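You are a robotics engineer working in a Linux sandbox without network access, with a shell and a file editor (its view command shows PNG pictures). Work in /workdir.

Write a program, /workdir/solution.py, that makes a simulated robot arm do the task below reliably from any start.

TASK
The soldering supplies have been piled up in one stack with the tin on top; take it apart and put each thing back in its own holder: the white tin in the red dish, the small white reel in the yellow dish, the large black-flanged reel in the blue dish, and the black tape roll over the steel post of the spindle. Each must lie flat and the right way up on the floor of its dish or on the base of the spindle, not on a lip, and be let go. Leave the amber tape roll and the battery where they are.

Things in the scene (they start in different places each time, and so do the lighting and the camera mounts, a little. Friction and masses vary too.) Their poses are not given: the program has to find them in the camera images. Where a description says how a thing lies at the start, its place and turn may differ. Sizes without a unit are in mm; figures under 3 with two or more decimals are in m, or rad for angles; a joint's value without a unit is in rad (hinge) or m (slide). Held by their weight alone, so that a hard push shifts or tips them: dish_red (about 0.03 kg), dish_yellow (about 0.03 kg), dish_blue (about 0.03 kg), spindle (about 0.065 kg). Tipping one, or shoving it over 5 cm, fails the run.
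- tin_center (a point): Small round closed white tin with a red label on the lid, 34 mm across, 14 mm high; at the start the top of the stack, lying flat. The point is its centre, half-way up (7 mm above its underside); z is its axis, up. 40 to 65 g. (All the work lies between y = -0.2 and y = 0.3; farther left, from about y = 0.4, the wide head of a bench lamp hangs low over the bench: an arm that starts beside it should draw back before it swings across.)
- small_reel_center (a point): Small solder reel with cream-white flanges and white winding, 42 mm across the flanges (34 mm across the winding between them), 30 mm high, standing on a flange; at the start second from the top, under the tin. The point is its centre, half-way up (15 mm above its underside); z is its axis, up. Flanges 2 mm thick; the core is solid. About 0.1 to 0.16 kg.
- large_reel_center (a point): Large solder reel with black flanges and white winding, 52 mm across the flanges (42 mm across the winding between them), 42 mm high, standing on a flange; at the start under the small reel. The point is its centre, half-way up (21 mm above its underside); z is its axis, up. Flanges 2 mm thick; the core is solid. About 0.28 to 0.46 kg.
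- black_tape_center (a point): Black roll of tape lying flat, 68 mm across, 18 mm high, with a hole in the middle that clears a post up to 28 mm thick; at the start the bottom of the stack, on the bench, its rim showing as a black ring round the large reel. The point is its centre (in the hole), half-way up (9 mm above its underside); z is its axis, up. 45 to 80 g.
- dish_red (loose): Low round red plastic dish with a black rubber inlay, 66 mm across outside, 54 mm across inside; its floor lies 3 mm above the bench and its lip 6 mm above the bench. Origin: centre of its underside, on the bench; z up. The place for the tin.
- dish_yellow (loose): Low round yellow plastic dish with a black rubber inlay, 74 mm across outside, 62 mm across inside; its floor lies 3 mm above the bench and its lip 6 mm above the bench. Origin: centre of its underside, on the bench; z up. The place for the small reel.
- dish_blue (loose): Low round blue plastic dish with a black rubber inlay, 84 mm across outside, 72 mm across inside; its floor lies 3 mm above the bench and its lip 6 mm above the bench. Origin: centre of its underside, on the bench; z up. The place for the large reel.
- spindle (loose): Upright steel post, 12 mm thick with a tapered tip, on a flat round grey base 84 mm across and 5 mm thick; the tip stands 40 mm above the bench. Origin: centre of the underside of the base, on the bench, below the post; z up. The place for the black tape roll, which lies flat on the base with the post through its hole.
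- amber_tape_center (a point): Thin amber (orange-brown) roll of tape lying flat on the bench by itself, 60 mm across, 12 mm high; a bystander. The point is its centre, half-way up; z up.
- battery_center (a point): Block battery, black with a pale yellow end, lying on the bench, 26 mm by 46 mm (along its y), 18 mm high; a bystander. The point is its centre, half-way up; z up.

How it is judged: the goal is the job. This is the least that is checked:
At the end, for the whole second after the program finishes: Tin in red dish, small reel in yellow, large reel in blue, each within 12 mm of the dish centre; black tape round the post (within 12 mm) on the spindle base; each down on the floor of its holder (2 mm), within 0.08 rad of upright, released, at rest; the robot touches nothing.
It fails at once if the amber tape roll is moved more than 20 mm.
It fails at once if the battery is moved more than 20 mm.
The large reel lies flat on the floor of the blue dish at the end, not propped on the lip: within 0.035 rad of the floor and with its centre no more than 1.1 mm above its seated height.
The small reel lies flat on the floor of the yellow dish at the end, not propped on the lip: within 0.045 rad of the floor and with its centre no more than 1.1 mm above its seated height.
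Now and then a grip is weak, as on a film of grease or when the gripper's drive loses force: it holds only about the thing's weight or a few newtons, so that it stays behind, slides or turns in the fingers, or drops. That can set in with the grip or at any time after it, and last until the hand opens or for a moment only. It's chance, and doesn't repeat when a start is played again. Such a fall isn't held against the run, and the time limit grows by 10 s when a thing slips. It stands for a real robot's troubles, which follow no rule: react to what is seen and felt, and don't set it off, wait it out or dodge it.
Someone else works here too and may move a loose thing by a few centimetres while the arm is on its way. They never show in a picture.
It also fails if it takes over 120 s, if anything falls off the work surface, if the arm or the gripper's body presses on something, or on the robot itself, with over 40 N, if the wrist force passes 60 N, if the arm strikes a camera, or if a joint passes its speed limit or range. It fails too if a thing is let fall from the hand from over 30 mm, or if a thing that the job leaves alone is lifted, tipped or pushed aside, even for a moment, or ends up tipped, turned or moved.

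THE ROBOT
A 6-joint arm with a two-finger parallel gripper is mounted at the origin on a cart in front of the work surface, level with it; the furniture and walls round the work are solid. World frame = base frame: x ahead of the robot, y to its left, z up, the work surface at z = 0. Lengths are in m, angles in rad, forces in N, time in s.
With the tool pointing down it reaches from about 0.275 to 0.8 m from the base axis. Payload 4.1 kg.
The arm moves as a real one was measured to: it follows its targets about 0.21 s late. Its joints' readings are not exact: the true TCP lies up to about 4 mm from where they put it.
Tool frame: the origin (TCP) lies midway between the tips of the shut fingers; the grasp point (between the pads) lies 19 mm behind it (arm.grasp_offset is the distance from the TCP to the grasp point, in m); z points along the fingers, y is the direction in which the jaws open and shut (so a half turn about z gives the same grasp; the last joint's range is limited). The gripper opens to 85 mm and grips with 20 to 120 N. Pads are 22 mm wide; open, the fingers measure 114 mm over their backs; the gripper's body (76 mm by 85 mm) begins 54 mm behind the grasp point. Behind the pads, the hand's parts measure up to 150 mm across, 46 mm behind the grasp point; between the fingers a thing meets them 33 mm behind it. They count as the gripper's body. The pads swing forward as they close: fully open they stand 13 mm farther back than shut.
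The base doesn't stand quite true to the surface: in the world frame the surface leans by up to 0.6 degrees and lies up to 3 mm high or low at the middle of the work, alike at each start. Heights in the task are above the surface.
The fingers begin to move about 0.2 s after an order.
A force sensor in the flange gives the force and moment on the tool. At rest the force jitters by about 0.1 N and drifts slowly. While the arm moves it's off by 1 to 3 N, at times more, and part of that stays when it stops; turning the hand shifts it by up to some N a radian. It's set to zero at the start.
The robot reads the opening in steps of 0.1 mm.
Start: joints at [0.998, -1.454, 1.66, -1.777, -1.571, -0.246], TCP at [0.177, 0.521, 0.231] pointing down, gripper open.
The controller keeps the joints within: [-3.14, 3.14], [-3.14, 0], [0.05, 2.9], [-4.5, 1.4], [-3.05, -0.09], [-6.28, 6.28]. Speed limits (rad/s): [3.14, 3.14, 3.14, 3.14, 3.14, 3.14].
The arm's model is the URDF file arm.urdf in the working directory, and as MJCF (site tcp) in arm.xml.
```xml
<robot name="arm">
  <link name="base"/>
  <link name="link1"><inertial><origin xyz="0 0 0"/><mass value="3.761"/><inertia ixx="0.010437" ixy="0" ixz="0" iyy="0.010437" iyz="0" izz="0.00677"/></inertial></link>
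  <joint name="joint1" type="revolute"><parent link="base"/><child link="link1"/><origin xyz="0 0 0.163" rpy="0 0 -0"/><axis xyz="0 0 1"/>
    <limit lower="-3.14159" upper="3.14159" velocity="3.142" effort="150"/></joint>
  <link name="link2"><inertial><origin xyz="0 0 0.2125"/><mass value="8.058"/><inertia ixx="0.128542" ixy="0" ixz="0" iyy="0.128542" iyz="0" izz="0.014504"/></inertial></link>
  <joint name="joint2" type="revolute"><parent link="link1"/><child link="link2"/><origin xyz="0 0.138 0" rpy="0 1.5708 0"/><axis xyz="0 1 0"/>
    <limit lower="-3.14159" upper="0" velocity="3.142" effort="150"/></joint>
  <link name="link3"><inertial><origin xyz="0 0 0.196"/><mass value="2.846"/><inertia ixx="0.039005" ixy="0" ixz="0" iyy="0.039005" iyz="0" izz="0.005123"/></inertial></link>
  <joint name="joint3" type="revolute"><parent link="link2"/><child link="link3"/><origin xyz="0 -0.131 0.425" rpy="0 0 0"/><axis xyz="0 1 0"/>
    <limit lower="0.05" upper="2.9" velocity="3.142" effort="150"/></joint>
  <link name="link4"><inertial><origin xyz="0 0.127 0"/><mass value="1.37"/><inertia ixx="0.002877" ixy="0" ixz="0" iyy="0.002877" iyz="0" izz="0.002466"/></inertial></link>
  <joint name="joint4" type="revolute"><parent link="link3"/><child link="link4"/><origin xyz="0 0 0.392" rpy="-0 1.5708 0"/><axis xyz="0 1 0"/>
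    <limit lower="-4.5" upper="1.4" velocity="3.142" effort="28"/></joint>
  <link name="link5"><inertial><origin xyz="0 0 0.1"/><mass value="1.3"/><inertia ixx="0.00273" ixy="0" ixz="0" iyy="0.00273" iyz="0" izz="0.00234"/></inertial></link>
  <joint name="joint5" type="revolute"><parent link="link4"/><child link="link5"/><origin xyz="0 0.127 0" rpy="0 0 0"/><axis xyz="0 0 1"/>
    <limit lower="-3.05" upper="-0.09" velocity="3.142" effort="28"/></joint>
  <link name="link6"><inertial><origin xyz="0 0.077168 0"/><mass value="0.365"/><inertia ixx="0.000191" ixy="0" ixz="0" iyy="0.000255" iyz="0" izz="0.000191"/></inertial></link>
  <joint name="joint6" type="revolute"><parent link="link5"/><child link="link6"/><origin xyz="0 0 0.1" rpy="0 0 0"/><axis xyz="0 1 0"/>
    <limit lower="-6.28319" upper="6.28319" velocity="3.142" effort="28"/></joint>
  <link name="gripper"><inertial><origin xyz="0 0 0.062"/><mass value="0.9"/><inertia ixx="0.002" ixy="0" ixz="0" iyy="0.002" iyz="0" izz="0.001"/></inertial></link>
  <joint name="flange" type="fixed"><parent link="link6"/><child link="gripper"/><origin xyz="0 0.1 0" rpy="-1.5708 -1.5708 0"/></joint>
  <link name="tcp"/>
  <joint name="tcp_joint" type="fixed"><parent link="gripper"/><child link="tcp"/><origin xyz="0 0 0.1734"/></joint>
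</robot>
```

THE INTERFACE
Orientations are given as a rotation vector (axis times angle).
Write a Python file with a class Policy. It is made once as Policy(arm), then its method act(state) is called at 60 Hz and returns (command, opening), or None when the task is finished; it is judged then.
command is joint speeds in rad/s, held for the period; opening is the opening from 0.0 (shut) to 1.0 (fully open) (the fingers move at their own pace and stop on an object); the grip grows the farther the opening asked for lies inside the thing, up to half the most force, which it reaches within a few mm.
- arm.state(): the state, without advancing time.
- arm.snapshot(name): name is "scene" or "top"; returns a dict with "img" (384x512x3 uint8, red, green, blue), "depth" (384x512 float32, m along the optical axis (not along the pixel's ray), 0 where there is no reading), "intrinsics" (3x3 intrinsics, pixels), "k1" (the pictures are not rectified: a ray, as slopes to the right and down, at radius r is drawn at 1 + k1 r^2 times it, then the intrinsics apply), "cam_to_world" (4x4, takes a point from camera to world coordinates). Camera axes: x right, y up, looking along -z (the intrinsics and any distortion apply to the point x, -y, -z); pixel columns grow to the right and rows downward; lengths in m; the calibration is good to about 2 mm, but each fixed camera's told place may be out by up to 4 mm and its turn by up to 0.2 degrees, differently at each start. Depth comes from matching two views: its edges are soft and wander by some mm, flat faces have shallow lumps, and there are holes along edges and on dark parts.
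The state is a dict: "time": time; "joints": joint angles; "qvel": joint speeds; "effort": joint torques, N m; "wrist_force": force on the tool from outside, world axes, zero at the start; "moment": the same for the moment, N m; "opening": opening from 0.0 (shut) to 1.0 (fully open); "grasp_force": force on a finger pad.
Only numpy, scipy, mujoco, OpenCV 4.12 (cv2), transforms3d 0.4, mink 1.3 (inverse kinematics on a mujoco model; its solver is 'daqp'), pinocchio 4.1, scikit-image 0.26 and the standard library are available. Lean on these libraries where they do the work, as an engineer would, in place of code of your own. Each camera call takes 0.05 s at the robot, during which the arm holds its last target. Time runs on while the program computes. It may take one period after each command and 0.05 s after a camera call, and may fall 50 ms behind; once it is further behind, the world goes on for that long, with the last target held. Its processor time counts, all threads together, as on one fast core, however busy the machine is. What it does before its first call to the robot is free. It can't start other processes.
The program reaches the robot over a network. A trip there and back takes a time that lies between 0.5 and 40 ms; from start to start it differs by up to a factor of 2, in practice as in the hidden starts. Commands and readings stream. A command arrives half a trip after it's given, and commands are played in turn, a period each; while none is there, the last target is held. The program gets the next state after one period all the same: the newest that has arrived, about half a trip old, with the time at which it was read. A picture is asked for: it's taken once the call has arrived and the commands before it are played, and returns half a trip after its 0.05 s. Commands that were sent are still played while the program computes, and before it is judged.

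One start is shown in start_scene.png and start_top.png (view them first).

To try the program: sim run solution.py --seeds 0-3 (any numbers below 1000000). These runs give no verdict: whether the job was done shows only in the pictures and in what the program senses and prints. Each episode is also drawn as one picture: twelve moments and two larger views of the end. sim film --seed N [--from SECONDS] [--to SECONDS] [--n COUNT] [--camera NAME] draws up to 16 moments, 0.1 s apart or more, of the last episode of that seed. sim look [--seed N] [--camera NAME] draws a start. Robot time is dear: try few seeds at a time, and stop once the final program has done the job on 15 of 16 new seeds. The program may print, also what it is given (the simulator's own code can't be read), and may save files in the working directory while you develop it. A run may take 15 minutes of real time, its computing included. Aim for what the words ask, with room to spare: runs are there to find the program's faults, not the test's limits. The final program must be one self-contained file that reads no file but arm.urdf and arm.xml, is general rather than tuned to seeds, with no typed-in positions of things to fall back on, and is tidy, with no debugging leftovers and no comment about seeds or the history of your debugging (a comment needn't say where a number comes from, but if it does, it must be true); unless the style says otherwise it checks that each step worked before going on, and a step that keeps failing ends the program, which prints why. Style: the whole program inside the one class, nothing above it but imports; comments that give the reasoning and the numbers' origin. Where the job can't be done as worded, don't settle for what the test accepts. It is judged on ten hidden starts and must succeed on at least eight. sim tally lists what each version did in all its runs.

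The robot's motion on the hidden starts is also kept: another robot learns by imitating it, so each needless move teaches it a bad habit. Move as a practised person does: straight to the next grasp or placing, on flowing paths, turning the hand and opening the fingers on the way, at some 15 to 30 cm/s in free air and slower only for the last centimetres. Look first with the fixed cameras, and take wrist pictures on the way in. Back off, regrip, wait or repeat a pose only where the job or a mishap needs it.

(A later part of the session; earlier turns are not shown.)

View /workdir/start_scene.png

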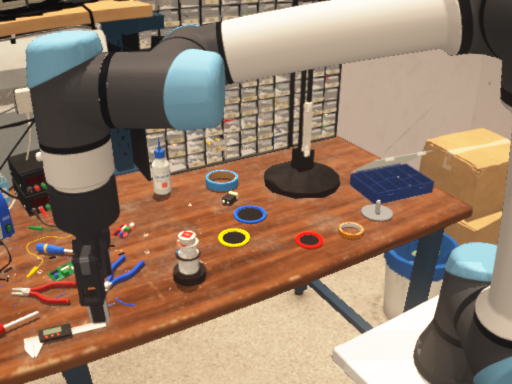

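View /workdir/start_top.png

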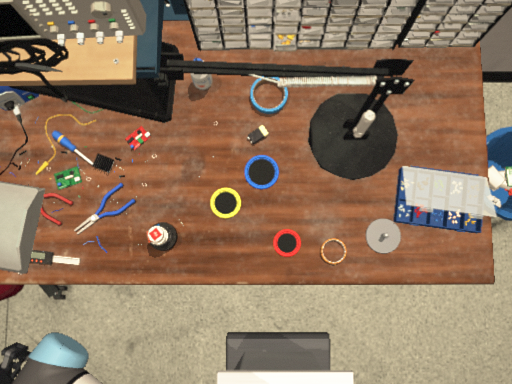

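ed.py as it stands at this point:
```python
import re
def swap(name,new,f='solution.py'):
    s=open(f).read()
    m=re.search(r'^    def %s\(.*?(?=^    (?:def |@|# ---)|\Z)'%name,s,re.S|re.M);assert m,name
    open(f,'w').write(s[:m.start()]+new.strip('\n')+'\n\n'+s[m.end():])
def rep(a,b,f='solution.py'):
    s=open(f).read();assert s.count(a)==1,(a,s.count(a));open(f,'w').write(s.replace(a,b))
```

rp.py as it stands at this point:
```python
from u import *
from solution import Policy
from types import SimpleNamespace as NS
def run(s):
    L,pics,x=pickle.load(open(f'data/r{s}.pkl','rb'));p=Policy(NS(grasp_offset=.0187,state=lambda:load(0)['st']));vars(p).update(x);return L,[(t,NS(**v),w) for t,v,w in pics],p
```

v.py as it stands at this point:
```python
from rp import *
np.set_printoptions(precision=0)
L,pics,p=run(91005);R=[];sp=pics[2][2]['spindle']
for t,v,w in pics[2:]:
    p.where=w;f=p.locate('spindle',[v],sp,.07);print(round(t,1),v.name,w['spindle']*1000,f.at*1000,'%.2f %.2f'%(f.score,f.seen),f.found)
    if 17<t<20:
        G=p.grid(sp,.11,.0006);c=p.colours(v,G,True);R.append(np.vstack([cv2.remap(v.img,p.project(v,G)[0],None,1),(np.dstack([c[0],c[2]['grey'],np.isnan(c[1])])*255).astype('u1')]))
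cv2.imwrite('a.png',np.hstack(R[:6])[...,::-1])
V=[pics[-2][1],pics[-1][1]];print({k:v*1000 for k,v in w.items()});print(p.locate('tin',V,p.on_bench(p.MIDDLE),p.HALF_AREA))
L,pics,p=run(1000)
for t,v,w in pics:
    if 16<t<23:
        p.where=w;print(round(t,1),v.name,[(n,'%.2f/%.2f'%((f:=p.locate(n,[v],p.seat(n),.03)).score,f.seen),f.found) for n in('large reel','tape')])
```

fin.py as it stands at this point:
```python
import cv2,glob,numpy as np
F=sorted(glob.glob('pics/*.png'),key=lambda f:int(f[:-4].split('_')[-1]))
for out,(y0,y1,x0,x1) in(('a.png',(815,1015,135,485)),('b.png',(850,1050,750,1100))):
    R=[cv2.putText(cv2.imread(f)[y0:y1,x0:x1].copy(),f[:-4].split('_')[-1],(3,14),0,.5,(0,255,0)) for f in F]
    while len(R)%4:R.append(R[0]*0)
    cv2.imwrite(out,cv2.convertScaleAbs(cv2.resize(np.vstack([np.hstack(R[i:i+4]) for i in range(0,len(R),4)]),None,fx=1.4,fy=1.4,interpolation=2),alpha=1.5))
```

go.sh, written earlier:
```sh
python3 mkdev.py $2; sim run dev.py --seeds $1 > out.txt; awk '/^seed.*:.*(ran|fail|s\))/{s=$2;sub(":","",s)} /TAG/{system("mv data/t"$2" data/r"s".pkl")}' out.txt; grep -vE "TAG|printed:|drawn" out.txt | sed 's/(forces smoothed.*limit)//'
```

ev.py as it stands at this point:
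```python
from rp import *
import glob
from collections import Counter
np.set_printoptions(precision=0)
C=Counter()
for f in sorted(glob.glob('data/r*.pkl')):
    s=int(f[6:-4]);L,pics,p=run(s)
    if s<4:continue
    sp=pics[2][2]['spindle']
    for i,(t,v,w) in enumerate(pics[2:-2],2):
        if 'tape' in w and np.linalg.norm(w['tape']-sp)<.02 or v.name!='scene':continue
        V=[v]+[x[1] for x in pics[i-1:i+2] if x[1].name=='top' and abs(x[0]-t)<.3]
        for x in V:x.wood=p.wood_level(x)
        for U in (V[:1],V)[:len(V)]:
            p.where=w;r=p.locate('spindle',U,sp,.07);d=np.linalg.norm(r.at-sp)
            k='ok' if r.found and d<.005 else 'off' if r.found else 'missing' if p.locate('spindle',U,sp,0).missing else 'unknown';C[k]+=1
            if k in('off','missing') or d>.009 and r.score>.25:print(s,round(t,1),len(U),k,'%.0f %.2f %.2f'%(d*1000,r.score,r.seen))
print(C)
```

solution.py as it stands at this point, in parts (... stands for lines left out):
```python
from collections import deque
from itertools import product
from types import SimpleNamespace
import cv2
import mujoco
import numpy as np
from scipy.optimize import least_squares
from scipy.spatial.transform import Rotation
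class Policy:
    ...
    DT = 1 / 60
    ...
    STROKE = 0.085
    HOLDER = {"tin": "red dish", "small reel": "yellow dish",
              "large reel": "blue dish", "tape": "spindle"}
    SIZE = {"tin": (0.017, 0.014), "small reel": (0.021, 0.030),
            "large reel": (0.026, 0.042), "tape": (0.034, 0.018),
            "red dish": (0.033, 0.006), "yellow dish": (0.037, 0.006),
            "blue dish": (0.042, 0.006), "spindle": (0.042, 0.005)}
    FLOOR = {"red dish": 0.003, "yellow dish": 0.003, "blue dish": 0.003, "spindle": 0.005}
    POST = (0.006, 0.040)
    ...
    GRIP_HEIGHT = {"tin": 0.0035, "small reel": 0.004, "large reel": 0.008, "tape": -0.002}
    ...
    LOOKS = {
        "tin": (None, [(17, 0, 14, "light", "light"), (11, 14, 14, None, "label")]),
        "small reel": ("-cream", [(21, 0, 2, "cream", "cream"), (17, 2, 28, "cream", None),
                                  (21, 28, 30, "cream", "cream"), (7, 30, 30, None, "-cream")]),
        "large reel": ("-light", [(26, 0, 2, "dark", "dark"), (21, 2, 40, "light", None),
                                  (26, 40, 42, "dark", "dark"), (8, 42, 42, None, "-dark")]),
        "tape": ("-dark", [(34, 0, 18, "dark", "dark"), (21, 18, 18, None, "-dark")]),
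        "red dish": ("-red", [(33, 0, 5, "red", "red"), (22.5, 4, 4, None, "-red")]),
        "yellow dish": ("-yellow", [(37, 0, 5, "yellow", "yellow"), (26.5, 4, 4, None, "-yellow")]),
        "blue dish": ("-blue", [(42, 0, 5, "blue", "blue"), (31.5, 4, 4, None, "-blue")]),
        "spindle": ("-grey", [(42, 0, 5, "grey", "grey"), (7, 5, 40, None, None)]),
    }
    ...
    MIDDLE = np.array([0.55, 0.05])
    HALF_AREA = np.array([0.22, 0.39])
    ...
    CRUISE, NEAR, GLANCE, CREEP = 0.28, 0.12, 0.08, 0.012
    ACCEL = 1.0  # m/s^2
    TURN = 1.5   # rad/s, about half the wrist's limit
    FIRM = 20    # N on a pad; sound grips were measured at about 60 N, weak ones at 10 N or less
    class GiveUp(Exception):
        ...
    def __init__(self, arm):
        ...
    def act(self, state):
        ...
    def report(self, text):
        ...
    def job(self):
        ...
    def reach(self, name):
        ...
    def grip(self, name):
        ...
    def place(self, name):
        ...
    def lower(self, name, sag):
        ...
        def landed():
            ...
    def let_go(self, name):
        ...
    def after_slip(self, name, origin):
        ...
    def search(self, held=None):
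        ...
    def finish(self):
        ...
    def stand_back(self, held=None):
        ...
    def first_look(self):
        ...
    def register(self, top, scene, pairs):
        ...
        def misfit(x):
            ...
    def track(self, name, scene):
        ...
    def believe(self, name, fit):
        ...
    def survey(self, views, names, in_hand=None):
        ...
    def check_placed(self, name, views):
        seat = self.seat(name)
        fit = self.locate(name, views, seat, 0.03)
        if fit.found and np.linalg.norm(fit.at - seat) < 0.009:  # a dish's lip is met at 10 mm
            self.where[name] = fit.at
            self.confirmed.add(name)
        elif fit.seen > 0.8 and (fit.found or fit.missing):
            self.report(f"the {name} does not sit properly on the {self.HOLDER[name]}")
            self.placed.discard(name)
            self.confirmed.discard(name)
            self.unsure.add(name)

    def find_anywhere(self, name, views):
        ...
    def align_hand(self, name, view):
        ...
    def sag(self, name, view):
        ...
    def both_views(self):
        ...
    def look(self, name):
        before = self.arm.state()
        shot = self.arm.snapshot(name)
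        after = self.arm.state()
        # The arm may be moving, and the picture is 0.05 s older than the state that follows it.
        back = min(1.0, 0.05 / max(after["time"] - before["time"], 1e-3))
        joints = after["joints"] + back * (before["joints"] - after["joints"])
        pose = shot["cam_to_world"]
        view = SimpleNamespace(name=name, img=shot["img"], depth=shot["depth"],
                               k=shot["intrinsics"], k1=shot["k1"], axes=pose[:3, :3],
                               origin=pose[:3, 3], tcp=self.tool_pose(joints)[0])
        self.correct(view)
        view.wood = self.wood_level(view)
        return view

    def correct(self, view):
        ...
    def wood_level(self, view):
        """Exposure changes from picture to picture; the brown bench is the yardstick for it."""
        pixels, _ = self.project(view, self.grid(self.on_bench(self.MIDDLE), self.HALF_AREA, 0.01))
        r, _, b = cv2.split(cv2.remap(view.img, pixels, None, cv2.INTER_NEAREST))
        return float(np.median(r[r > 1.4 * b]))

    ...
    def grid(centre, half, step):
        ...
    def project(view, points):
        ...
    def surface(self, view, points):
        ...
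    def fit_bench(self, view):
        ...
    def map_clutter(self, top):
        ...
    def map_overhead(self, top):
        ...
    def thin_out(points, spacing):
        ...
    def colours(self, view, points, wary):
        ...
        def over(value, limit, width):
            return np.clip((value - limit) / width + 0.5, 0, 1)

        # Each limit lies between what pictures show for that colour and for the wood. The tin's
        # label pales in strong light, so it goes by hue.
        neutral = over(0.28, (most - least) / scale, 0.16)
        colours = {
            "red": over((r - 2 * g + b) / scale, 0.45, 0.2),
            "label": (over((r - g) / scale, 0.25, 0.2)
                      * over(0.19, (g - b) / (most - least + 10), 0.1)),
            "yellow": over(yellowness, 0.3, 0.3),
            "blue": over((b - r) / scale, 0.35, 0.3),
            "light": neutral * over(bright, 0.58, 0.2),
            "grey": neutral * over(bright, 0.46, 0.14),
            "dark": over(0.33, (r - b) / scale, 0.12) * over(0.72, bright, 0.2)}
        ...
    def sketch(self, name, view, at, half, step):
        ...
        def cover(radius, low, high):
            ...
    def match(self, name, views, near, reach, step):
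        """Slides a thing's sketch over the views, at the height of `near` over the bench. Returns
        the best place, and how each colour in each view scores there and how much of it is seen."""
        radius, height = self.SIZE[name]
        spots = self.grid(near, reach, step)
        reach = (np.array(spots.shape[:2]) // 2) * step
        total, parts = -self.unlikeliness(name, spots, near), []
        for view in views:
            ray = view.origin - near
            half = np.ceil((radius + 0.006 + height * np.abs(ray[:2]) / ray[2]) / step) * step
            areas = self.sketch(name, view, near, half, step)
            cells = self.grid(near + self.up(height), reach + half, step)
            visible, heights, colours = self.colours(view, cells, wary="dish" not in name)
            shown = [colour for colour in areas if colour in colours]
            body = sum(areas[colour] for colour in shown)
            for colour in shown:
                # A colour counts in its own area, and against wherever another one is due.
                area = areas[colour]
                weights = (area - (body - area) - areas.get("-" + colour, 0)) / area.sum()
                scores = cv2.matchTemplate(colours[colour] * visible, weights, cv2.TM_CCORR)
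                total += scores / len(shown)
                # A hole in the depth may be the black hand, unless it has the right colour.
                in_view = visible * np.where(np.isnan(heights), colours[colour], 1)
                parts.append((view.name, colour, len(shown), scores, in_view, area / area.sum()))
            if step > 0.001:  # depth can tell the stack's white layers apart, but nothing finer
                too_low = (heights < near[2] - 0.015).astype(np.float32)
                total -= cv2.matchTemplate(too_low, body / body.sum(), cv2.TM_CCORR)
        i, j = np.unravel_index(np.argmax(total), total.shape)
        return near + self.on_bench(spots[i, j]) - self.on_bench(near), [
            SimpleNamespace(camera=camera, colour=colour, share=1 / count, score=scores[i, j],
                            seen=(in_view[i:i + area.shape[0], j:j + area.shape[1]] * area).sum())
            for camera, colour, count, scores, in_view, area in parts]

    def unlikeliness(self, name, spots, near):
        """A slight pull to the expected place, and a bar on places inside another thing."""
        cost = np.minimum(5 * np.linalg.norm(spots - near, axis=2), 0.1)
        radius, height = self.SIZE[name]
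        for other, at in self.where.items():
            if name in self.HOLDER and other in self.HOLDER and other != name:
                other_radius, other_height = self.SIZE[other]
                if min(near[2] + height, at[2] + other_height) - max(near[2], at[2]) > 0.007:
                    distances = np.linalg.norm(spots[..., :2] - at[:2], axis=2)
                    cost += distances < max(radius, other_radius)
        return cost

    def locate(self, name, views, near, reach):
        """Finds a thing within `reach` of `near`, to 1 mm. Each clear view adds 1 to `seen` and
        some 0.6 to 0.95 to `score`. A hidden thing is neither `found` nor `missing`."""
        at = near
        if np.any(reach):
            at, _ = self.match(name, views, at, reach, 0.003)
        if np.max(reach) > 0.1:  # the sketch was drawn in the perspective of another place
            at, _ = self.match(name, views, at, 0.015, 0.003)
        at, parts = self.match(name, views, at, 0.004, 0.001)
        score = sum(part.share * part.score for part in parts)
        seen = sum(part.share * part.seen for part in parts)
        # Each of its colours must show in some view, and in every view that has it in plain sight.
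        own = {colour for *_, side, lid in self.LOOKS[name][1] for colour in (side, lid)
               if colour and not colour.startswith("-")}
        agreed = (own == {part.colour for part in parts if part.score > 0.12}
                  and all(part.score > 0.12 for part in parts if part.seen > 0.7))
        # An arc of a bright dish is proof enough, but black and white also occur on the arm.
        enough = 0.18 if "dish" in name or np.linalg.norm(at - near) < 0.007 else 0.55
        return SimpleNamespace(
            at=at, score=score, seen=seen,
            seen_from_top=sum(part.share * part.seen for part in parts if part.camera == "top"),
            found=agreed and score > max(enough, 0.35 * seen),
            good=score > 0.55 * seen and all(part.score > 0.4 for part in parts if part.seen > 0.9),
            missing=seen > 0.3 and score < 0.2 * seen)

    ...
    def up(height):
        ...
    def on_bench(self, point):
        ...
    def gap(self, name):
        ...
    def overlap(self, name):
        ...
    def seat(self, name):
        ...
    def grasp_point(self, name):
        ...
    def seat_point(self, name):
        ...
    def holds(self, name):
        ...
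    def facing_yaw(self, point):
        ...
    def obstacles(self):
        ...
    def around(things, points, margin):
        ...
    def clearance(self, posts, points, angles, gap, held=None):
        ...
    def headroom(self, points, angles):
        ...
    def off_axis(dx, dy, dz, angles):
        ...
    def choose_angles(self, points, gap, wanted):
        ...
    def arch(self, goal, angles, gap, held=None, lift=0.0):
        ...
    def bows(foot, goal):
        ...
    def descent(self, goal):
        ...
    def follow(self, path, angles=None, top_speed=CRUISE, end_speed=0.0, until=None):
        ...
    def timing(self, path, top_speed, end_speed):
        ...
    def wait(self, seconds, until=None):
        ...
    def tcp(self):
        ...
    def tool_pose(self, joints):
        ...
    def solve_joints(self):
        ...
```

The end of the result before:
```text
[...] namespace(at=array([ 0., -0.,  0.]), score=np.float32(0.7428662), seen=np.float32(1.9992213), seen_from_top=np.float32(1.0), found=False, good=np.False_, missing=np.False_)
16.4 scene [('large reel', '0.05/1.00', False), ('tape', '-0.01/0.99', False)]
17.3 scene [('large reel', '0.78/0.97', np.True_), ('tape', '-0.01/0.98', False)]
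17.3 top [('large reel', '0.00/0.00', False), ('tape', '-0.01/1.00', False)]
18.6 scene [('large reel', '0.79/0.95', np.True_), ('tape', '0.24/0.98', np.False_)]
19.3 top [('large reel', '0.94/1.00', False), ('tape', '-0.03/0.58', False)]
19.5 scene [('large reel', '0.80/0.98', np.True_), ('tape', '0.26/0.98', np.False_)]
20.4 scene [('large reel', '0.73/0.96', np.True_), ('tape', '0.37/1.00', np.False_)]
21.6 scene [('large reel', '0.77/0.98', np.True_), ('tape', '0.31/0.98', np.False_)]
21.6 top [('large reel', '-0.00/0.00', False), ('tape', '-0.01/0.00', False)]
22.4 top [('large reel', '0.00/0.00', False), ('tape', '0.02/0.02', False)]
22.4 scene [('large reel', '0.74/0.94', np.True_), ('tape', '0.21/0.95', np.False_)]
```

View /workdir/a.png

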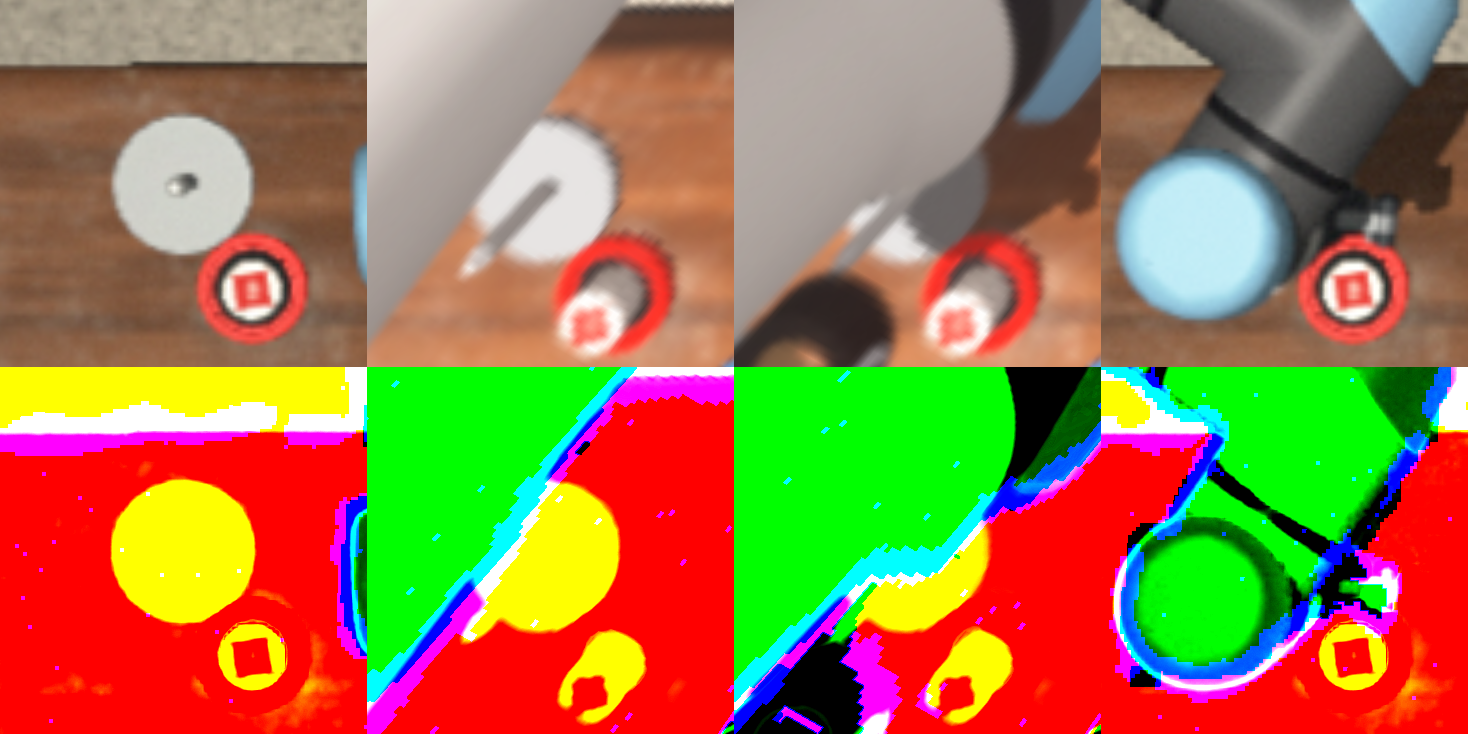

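```bash
cd /workdir; cat > e8.py <<'E'
from ed import *
rep('''            if step > 0.001:  # depth can tell the stack's white layers apart, but nothing finer
                too_low = (heights < near[2] - 0.015).astype(np.float32)
                total -= cv2.matchTemplate(too_low, body / body.sum(), cv2.TM_CCORR)
''','''            # In the coarse search depth tells the stack's white layers apart, and being in view has
            # a price, so that a half-hidden true match beats a poor one in plain sight.
            if step > 0.001:
                doubt = (heights < near[2] - 0.015) + 0.4 * visible
                total -= cv2.matchTemplate(doubt, body / body.sum(), cv2.TM_CCORR)
''')
rep('''            if name in self.HOLDER and other in self.HOLDER and other != name:
                other_radius, other_height = self.SIZE[other]
                if min(near[2] + height, at[2] + other_height) - max(near[2], at[2]) > 0.007:
                    distances = np.linalg.norm(spots[..., :2] - at[:2], axis=2)
                    cost += distances < max(radius, other_radius)
''','''            if other == name or other in self.unsure or (other in self.FLOOR) != (name in self.FLOOR):
                continue
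            other_radius, other_height = self.SIZE[other]
            distances = np.linalg.norm(spots[..., :2] - at[:2], axis=2)
            if name in self.FLOOR:
                cost += distances < radius + other_radius - 0.015
            elif min(near[2] + height, at[2] + other_height) - max(near[2], at[2]) > 0.007:
                cost += distances < max(radius, other_radius)
''')
rep('''        # An arc of a bright dish is proof enough, but black and white also occur on the arm.
        enough = 0.18 if "dish" in name or np.linalg.norm(at - near) < 0.007 else 0.55
''','''        # A new place takes better proof than the expected one. An arc of a bright dish will do,
        # but black and white also occur on the arm, so of those things most has to show.
        moved = np.linalg.norm(at - near) > 0.007
        enough = max(0.55 if moved and "dish" not in name else 0.18, (0.55 if moved else 0.35) * seen)
''')
rep("score > max(enough, 0.35 * seen)","score > enough")
rep('''        fit = self.locate(name, views, seat, 0.03)
''','''        fit = self.locate(name, views, seat, 0.03)
        if not fit.found:
            fit = self.locate(name, views, seat, 0)
''')
E
python3 e8.py; cat > v.py <<'E'
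from rp import *
np.set_printoptions(precision=2)
for s in(1000,1012,91005,*range(4,14),*range(30,44)):
    L,pics,p=run(s);o=[]
    for t,v,w in pics[-2:]:
        px=lambda P:cv2.remap(v.img,p.project(v,np.float32(P))[0],None,1).reshape(-1,3).astype(float)
        W=px(p.grid(p.on_bench(p.MIDDLE),p.HALF_AREA,.01));W=W[W[:,0]>1.4*W[:,2]];a=np.linspace(0,6.28,40)
        T=px([w['tape']+np.c_[.028*np.cos(a),.028*np.sin(a),a*0+.018]]);f=lambda X:(X[:,0]-X[:,2])/(X.max(1)+20)
        o+=[np.percentile(f(W),[10,50]),np.percentile(f(T),[50,80]),round(np.median(T[:,0])/np.median(W[:,0]),2),'|']
    print(s,*o)
E
python3 v.py
```

```text
1000 [0.42 0.49] [0.17 0.18] 0.44 | [0.44 0.56] [0.31 0.32] 0.52 |
1012 [0.38 0.45] [0.12 0.13] 0.45 | [0.45 0.53] [0.15 0.17] 0.41 |
91005 [0.36 0.43] [0.09 0.11] 0.45 | [0.41 0.5 ] [0.26 0.48] 0.55 |
4 [0.4  0.47] [0.14 0.15] 0.45 | [0.45 0.55] [0.23 0.25] 0.45 |
5 [0.42 0.49] [0.17 0.18] 0.44 | [0.48 0.57] [0.21 0.22] 0.4 |
6 [0.37 0.45] [0.18 0.18] 0.53 | [0.44 0.53] [0.18 0.19] 0.42 |
7 [0.38 0.46] [0.13 0.15] 0.48 | [0.45 0.54] [0.22 0.23] 0.45 |
8 [0.44 0.51] [0.19 0.2 ] 0.44 | [0.47 0.58] [0.3  0.31] 0.46 |
9 [0.4  0.47] [0.14 0.15] 0.46 | [0.46 0.54] [0.16 0.18] 0.41 |
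10 [0.39 0.46] [0.19 0.2 ] 0.52 | [0.45 0.55] [0.25 0.26] 0.5 |
11 [0.38 0.46] [0.12 0.14] 0.45 | [0.44 0.54] [0.14 0.15] 0.41 |
12 [0.38 0.46] [0.12 0.13] 0.46 | [0.44 0.54] [0.13 0.14] 0.39 |
13 [0.37 0.44] [0.16 0.17] 0.52 | [0.43 0.53] [0.14 0.18] 0.42 |
30 [0.36 0.44] [0.11 0.11] 0.44 | [0.42 0.51] [0.12 0.14] 0.42 |
31 [0.4  0.47] [0.14 0.15] 0.48 | [0.44 0.54] [0.27 0.28] 0.49 |
32 [0.36 0.44] [0.09 0.1 ] 0.44 | [0.42 0.52] [0.1  0.12] 0.4 |
33 [0.35 0.44] [0.09 0.09] 0.44 | [0.4  0.49] [0.18 0.2 ] 0.47 |
34 [0.41 0.47] [0.24 0.25] 0.55 | [0.45 0.55] [0.28 0.29] 0.47 |
35 [0.38 0.45] [0.22 0.22] 0.55 | [0.48 0.57] [0.21 0.24] 0.43 |
36 [0.41 0.48] [0.21 0.22] 0.5 | [0.48 0.58] [0.21 0.22] 0.42 |
37 [0.39 0.46] [0.13 0.14] 0.45 | [0.42 0.52] [0.22 0.23] 0.5 |
38 [0.38 0.46] [0.17 0.18] 0.5 | [0.46 0.55] [0.16 0.17] 0.4 |
39 [0.4  0.47] [0.14 0.15] 0.45 | [0.44 0.53] [0.26 0.28] 0.5 |
40 [0.38 0.45] [0.16 0.17] 0.52 | [0.45 0.54] [0.15 0.17] 0.41 |
41 [0.37 0.44] [0.16 0.18] 0.5 | [0.44 0.54] [0.17 0.18] 0.42 |
42 [0.37 0.44] [0.18 0.19] 0.55 | [0.44 0.53] [0.16 0.18] 0.43 |
43 [0.43 0.5 ] [0.19 0.2 ] 0.44 | [0.47 0.56] [0.29 0.3 ] 0.51 |
```

```bash
cd /workdir; cat > e9.py <<'E'
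from ed import *
rep("view.wood = self.wood_level(view)","view.wood, view.warmth = self.wood_level(view)")
rep('"""Exposure changes from picture to picture; the brown bench is the yardstick for it."""','"""Exposure and tint vary; the bench\'s brightness and warmth are the yardsticks for them."""')
rep('''        r, _, b = cv2.split(cv2.remap(view.img, pixels, None, cv2.INTER_NEAREST))
        return float(np.median(r[r > 1.4 * b]))''','''        r, _, b = cv2.split(cv2.remap(view.img, pixels, None, cv2.INTER_NEAREST).astype(np.float32))
        brown = r > 1.4 * b
        return float(np.median(r[brown])), float(np.median(((r - b) / (r + 20))[brown]))''')
rep("over(0.33, (r - b) / scale, 0.12)","over(0.72 * view.warmth, (r - b) / scale, 0.12)")
E
python3 e9.py; cat > ev.py <<'E'
from rp import *
import glob
from collections import Counter,defaultdict
from multiprocessing import Pool
def one(f):
    s=int(f[6:-4]);L,pics,p=run(s);C=Counter();o=[]
    if s<4 or 21<=s<=29 and s!=23:return C,o
    for i,(t,v,w) in enumerate(pics[2:-2],2):
        if v.name!='scene' or s==91005 and t>19.5 or s==1005:continue
        V=[v]+[x[1] for x in pics[i-1:i+2] if x[1].name=='top' and abs(x[0]-t)<.3]
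        for x in V:x.wood,x.warmth=p.wood_level(x)
        for n in w:
            if any(m!=n and m in p.HOLDER and 'dish' not in n and np.linalg.norm((w[m]-w[n])[:2])<.02 and w[m][2]>w[n][2] for m in w):continue
            for U in (V[:1],V)[:len(V)]:
                p.where=w;r=p.locate(n,U,w[n],.07);d=np.linalg.norm(r.at-w[n])
                k='ok' if r.found and d<.008 else 'off' if r.found else 'missing' if p.locate(n,U,w[n],0).missing else 'unknown';C[n,k]+=1
                if k in('off','missing'):o.append('%d %.1f %s %d %s %.0f %.2f %.2f'%(s,t,n,len(U),k,d*1000,r.score,r.seen))
    return C,o
R=Pool(4).map(one,sorted(glob.glob('data/r*.pkl')));print(*sum([r[1] for r in R],[]),sep='\n');print(sorted(sum([r[0] for r in R],Counter()).items()))
E
python3 ev.py
```

```text
1000 5.8 red dish 1 off 29 0.46 0.56
13 2.7 red dish 1 off 32 0.84 1.00
13 3.6 red dish 1 off 32 0.84 1.00
13 3.6 red dish 2 off 32 0.99 1.16
20 3.8 red dish 2 off 26 0.87 1.03
23 3.3 red dish 1 off 26 0.85 1.00
23 4.2 red dish 1 off 26 0.85 1.00
23 4.2 red dish 2 off 26 1.74 2.00
31 5.2 red dish 1 off 18 0.84 1.00
33 4.7 red dish 1 off 18 0.82 1.00
35 2.6 red dish 1 off 22 0.80 1.00
35 3.5 red dish 1 off 22 0.82 1.00
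35 3.5 red dish 2 off 22 1.53 2.00
38 3.0 red dish 1 off 33 0.82 1.00
38 3.9 red dish 1 off 33 0.82 1.00
38 3.9 red dish 2 off 33 1.70 2.00
41 2.9 red dish 1 off 15 0.83 1.00
41 3.8 red dish 1 off 15 0.84 1.00
41 3.8 red dish 2 off 15 0.84 1.00
43 15.7 large reel 1 off 21 0.79 0.97
43 15.7 large reel 2 off 21 0.79 0.97
43 17.9 large reel 1 off 21 0.75 0.97
43 17.9 large reel 2 off 21 1.56 1.97
8 4.4 red dish 1 off 16 0.85 1.00
9 2.6 red dish 1 off 23 0.85 1.00
9 3.4 red dish 1 off 23 0.85 1.00
9 3.4 red dish 2 off 22 1.75 2.00
[(('blue dish', 'ok'), 803), (('blue dish', 'unknown'), 5), (('large reel', 'off'), 4), (('large reel', 'ok'), 470), (('large reel', 'unknown'), 14), (('red dish', 'off'), 23), (('red dish', 'ok'), 765), (('red dish', 'unknown'), 20), (('small reel', 'ok'), 655), (('small reel', 'unknown'), 14), (('spindle', 'ok'), 692), (('spindle', 'unknown'), 2), (('tape', 'ok'), 290), (('tape', 'unknown'), 11), (('tin', 'ok'), 745), (('tin', 'unknown'), 29), (('yellow dish', 'ok'), 804), (('yellow dish', 'unknown'), 4)]
```

```bash
cd /workdir; bash go.sh 1005; rm pics/*; sim run solution.py --seeds 2000-2015 | grep -vE "printed:|drawn" | sed 's/(forces smoothed.*limit)//'; python3 fin.py
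```

View /workdir/a.png

View /workdir/b.png

```text
seed 1005: ran (24.87 s, 0.31 s of it while the program computed)
  peaks : {'wrist_N': 20.59, 'joint_speed': 0.65}
    20.9 s: done; 4 of 4 things were seen in their holders
    [-1.4  5.7] 
      tin lean0 yaw53 sag 0.0 grip59 [-1.4  5.7] [-1.4  5.7] 
      small reel lean0 yaw16 sag 0.0 grip59 [-1.4  5.7] [-1.9  4.7] 
      large reel lean0 yaw8 sag 0.0 grip60 [-1.9  4.7] [-1.9  4.4] 
      tape lean0 yaw37 sag 0.4 grip62 [-2.   3.6]
    touches [0.9 1.1 0.9 1.2] headroom 98
    FINAL [0. 0.] [1. 2.] [1. 0.] [2. 0.]
1 run
seed 2000: ran (24.68 s, 0.14 s of it while the program computed)
  peaks : {'wrist_N': 25.05, 'joint_speed': 0.48}; upsets: ['dish_red was moved 18 mm at 2.1 s']
    23.2 s: done; 4 of 4 things were seen in their holders
seed 2001: ran (21.53 s, 0.14 s of it while the program computed)
  peaks : {'wrist_N': 23.59, 'joint_speed': 0.49}
    20.1 s: done; 4 of 4 things were seen in their holders
seed 2002: ran (23.17 s, 0.14 s of it while the program computed)
  peaks : {'wrist_N': 24.55, 'joint_speed': 0.49}
    21.7 s: done; 4 of 4 things were seen in their holders
seed 2003: ran (24.23 s, 0.16 s of it while the program computed)
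  peaks : {'wrist_N': 27.29, 'joint_speed': 0.49}
    22.8 s: done; 4 of 4 things were seen in their holders
seed 2004: ran (22.69 s, 0.1 s of it while the program computed)
  peaks : {'wrist_N': 20.84, 'joint_speed': 0.52}; upsets: ['dish_red was moved 35 mm at 1.7 s']
    21.2 s: done; 4 of 4 things were seen in their holders
seed 2005: ran (27.44 s, 0.23 s of it while the program computed)
  peaks : {'wrist_N': 20.49, 'joint_speed': 0.62}; upsets: ['dish_red was moved 27 mm at 2.4 s']
    25.9 s: done; 4 of 4 things were seen in their holders
seed 2006: ran (24.44 s, 0.09 s of it while the program computed)
  peaks : {'wrist_N': 25.02, 'joint_speed': 0.57}; upsets: ['dish_red was moved 24 mm at 2.0 s']
    8.3 s: the small reel slipped out of the fingers
    23.0 s: done; 4 of 4 things were seen in their holders
seed 2007: ran (22.37 s, 0.1 s of it while the program computed)
  peaks : {'wrist_N': 24.67, 'joint_speed': 0.48}; upsets: ['dish_red was moved 34 mm at 2.0 s']
    20.9 s: done; 4 of 4 things were seen in their holders
seed 2008: ran (22.84 s, 0.15 s of it while the program computed)
  peaks : {'wrist_N': 19.83, 'joint_speed': 0.5}
    21.4 s: done; 4 of 4 things were seen in their holders
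seed 2009: ran (24.89 s, 0.19 s of it while the program computed)
  peaks : {'wrist_N': 26.56, 'joint_speed': 0.52}; upsets: ['dish_red was moved 31 mm at 2.8 s']
    23.4 s: done; 4 of 4 things were seen in their holders
seed 2010: ran (25.13 s, 0.2 s of it while the program computed)
  peaks : {'wrist_N': 21.4, 'joint_speed': 0.57}
    23.7 s: done; 4 of 4 things were seen in their holders
seed 2011: ran (28.18 s, 0.14 s of it while the program computed)
  peaks : {'wrist_N': 20.95, 'joint_speed': 0.53}; upsets: ['dish_red was moved 30 mm at 5.5 s']
    6.1 s: the red dish has moved
    26.7 s: done; 4 of 4 things were seen in their holders
seed 2012: ran (23.07 s, 0.15 s of it while the program computed)
  peaks : {'wrist_N': 16.78, 'joint_speed': 0.42}
    21.6 s: done; 4 of 4 things were seen in their holders
seed 2013: ran (23.25 s, 0.2 s of it while the program computed)
  peaks : {'wrist_N': 33.88, 'joint_speed': 0.5}; upsets: ['dish_red was moved 24 mm at 2.0 s']
    21.7 s: done; 4 of 4 things were seen in their holders
seed 2014: ran (23.7 s, 0.21 s of it while the program computed)
  peaks : {'wrist_N': 29.26, 'joint_speed': 0.44}; upsets: ['dish_red was moved 28 mm at 2.2 s']
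    22.2 s: done; 4 of 4 things were seen in their holders
seed 2015: ran (27.54 s, 0.15 s of it while the program computed)
  peaks : {'wrist_N': 20.91, 'joint_speed': 0.53}; upsets: ['dish_red was moved 31 mm at 5.3 s']
    6.1 s: the red dish has moved
    26.1 s: done; 4 of 4 things were seen in their holders
16 run
```

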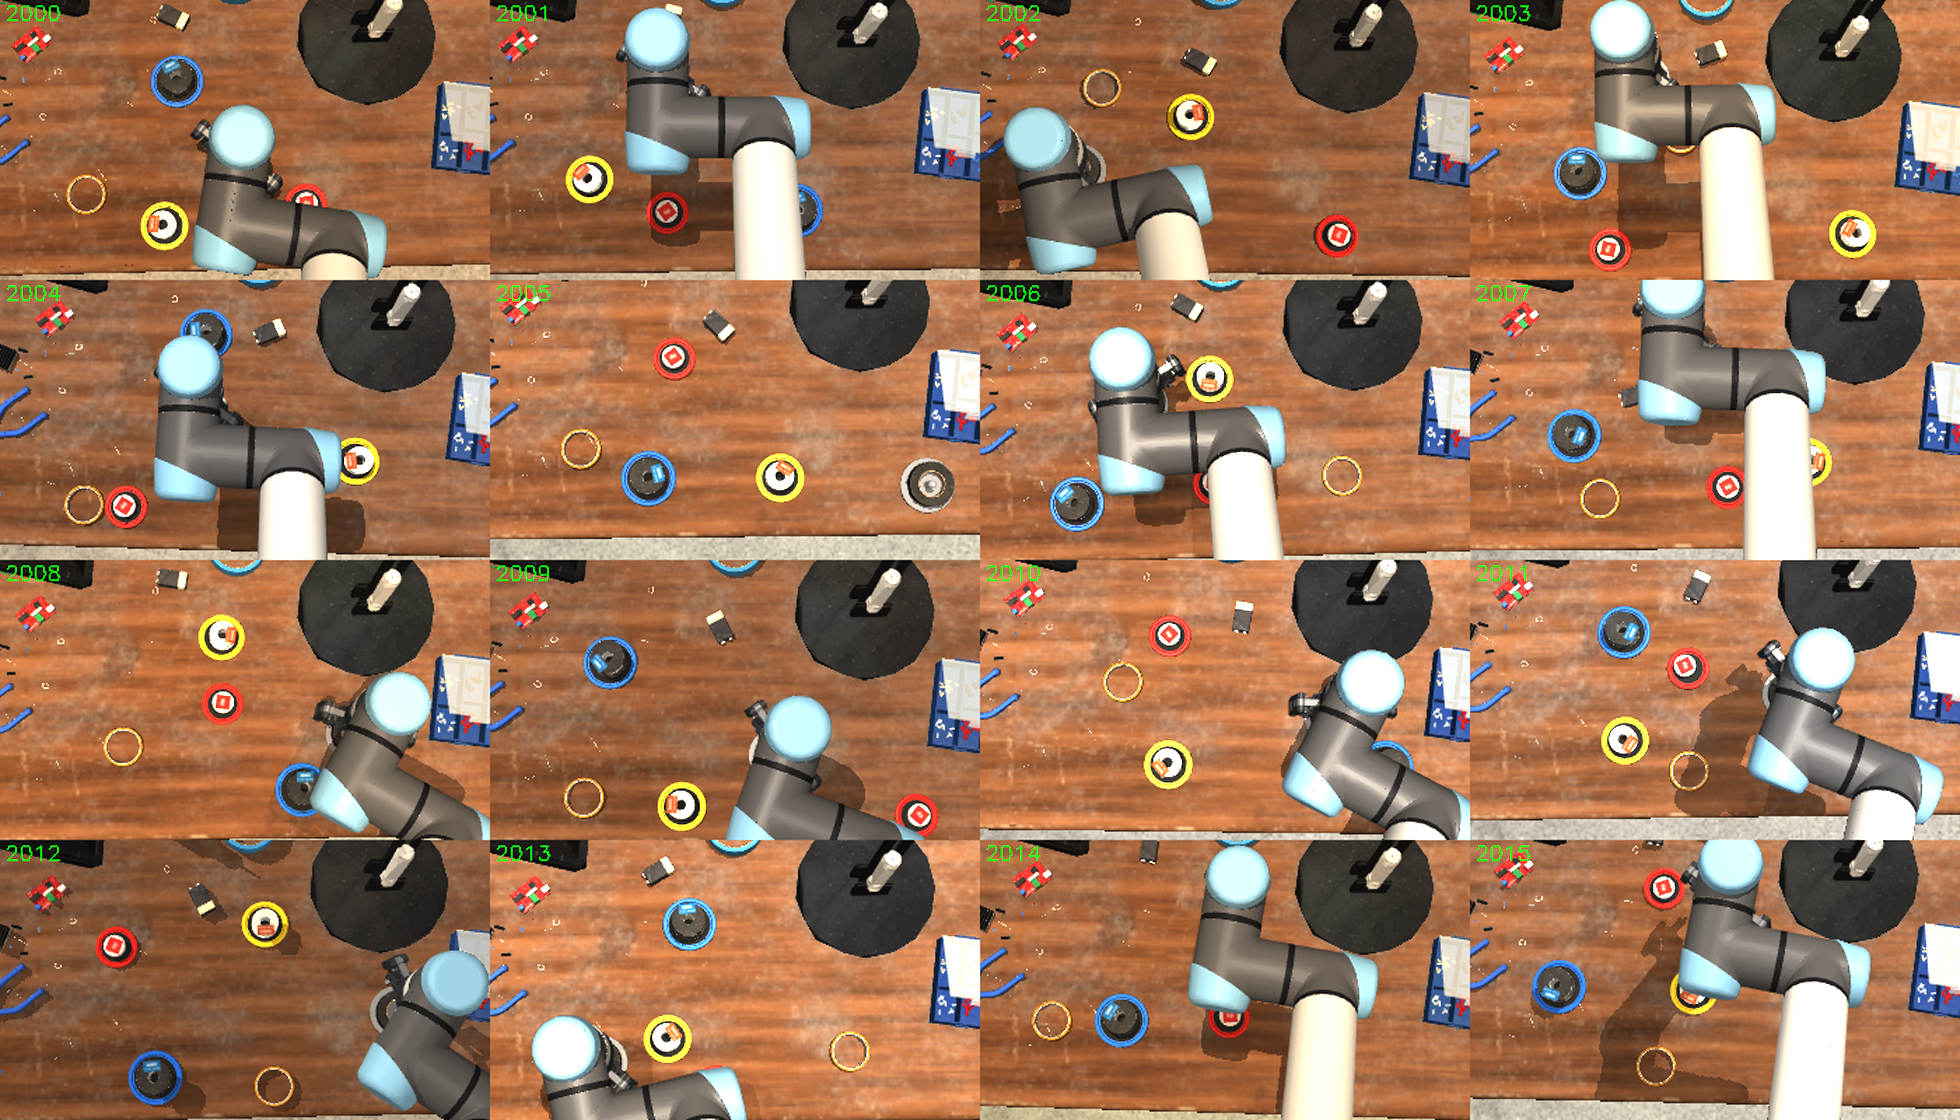

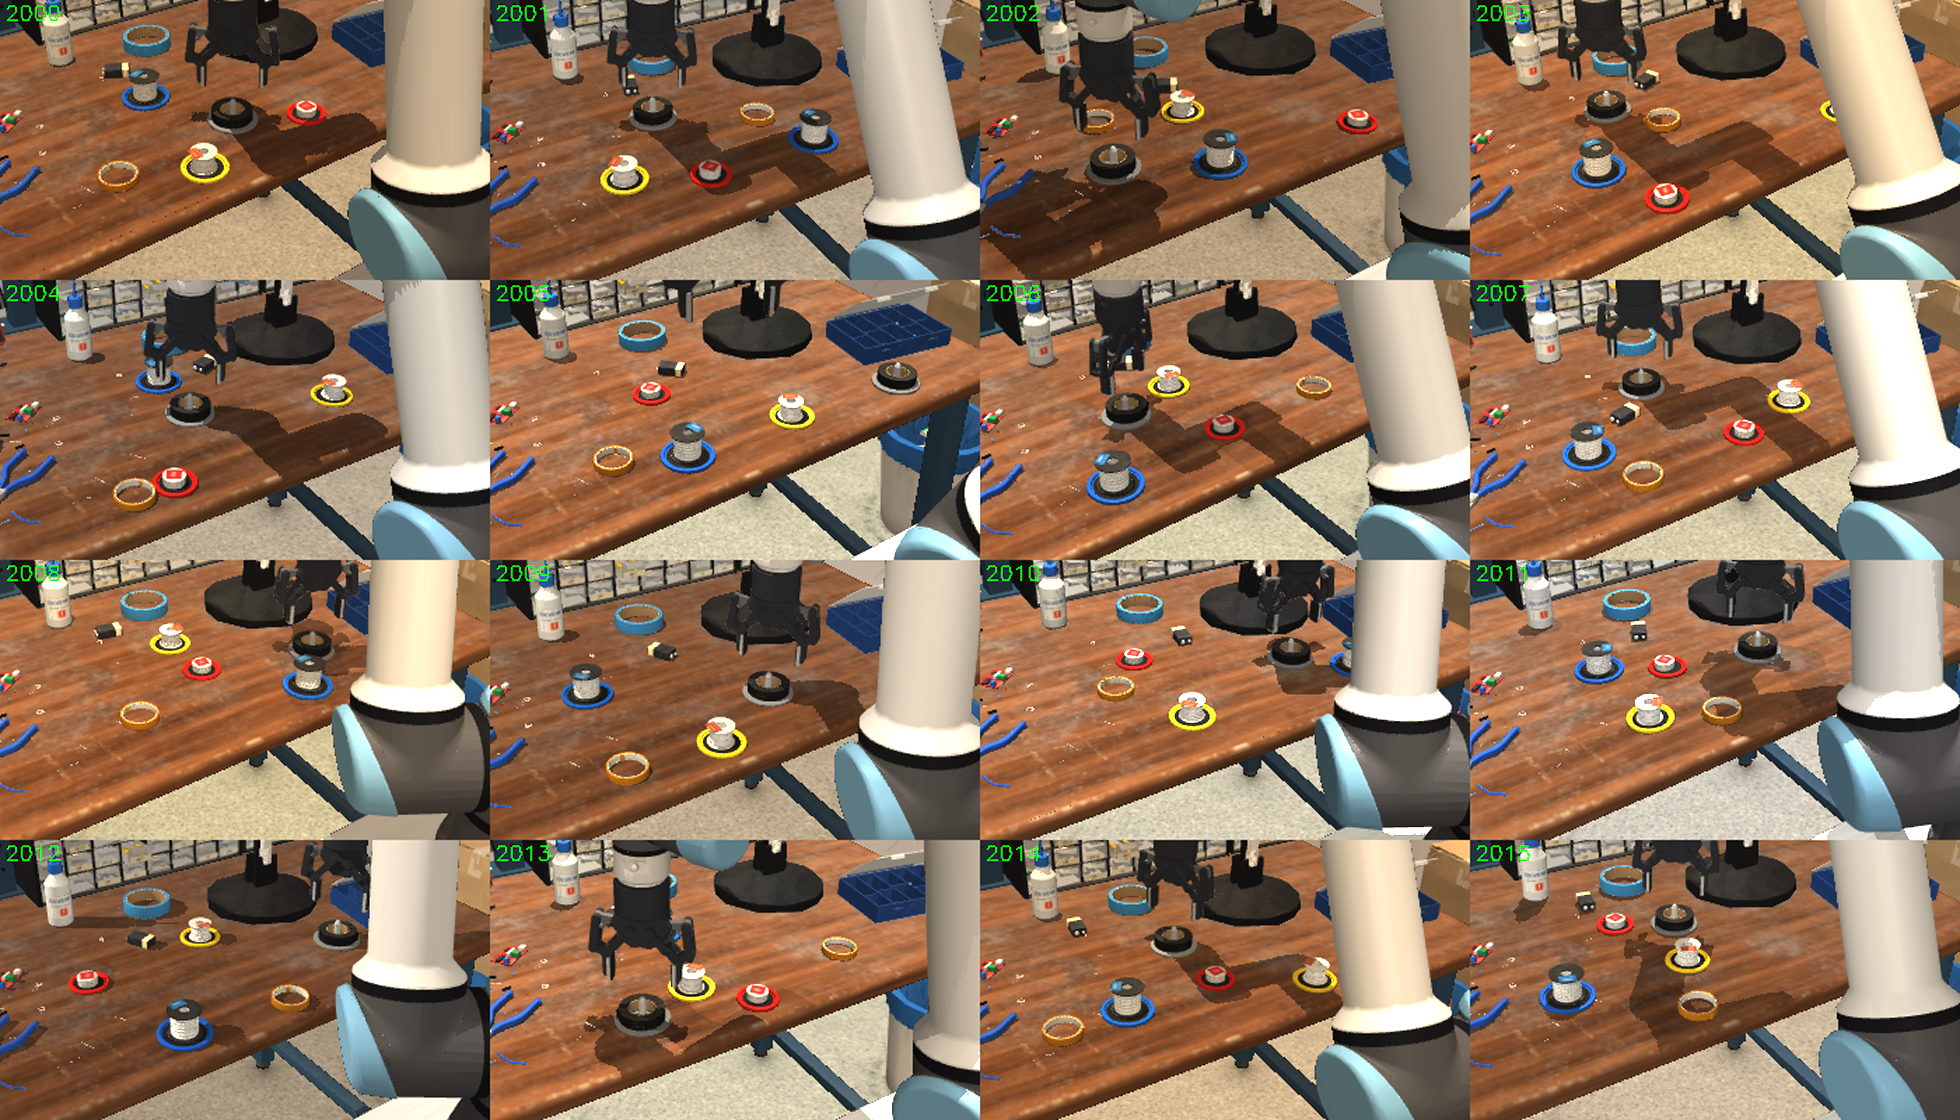

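```bash
cd /workdir; grep -niE "seed|debug|pickle|open\(|self\.raw|touches" solution.py; python3 -c "
import ast,re;s=open('solution.py').read();print([type(n).__name__ for n in ast.parse(s).body],len(s.splitlines()));print('unused',[n for n in re.findall(r'def (\w+)',s) if len(re.findall(r'\b'+n+r'\b',s))<2])"; sim tally | tail -8; mkdir -p scratch; mv $(ls *.py *.sh *.txt a.png b.png | grep -v '^solution.py$') data scratch/; rm -rf __pycache__; ls
```

```text
['ImportFrom', 'ImportFrom', 'ImportFrom', 'Import', 'Import', 'Import', 'ImportFrom', 'ImportFrom', 'ClassDef'] 924
unused ['__init__', 'act']
version 6, dev.py: 10 runs, on seeds 20-29; peak wrist force 28 N, highest fall 80 mm, largest shift of a thing to be left alone 1 mm
version 7, dev.py: 16 runs, on seeds 20,23,30-43; peak wrist force 28 N, highest fall 0 mm, largest shift of a thing to be left alone 0 mm
version 8, dev.py: 2 runs, on seeds 31,37; peak wrist force 23 N, highest fall 0 mm, largest shift of a thing to be left alone 0 mm
version 9, solution.py: 16 runs, on seeds 1000-1015; peak wrist force 29 N, highest fall 2 mm, largest shift of a thing to be left alone 0 mm
version 10, dev.py: 1 runs, on seeds 1005; peak wrist force 22 N, highest fall 0 mm, largest shift of a thing to be left alone 0 mm
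version 11, dev.py: 4 runs, on seeds 31,1000,1005,1012; peak wrist force 35 N, highest fall 0 mm, largest shift of a thing to be left alone 0 mm
version 12, dev.py: 1 runs, on seeds 1005; peak wrist force 21 N, highest fall 0 mm, largest shift of a thing to be left alone 0 mm
version 13, solution.py as it stands: 16 runs, on seeds 2000-2015; peak wrist force 34 N, highest fall 0 mm, largest shift of a thing to be left alone 0 mm
arm.urdf
arm.xml
pics
scratch
solution.py
start_scene.png
start_top.png
```

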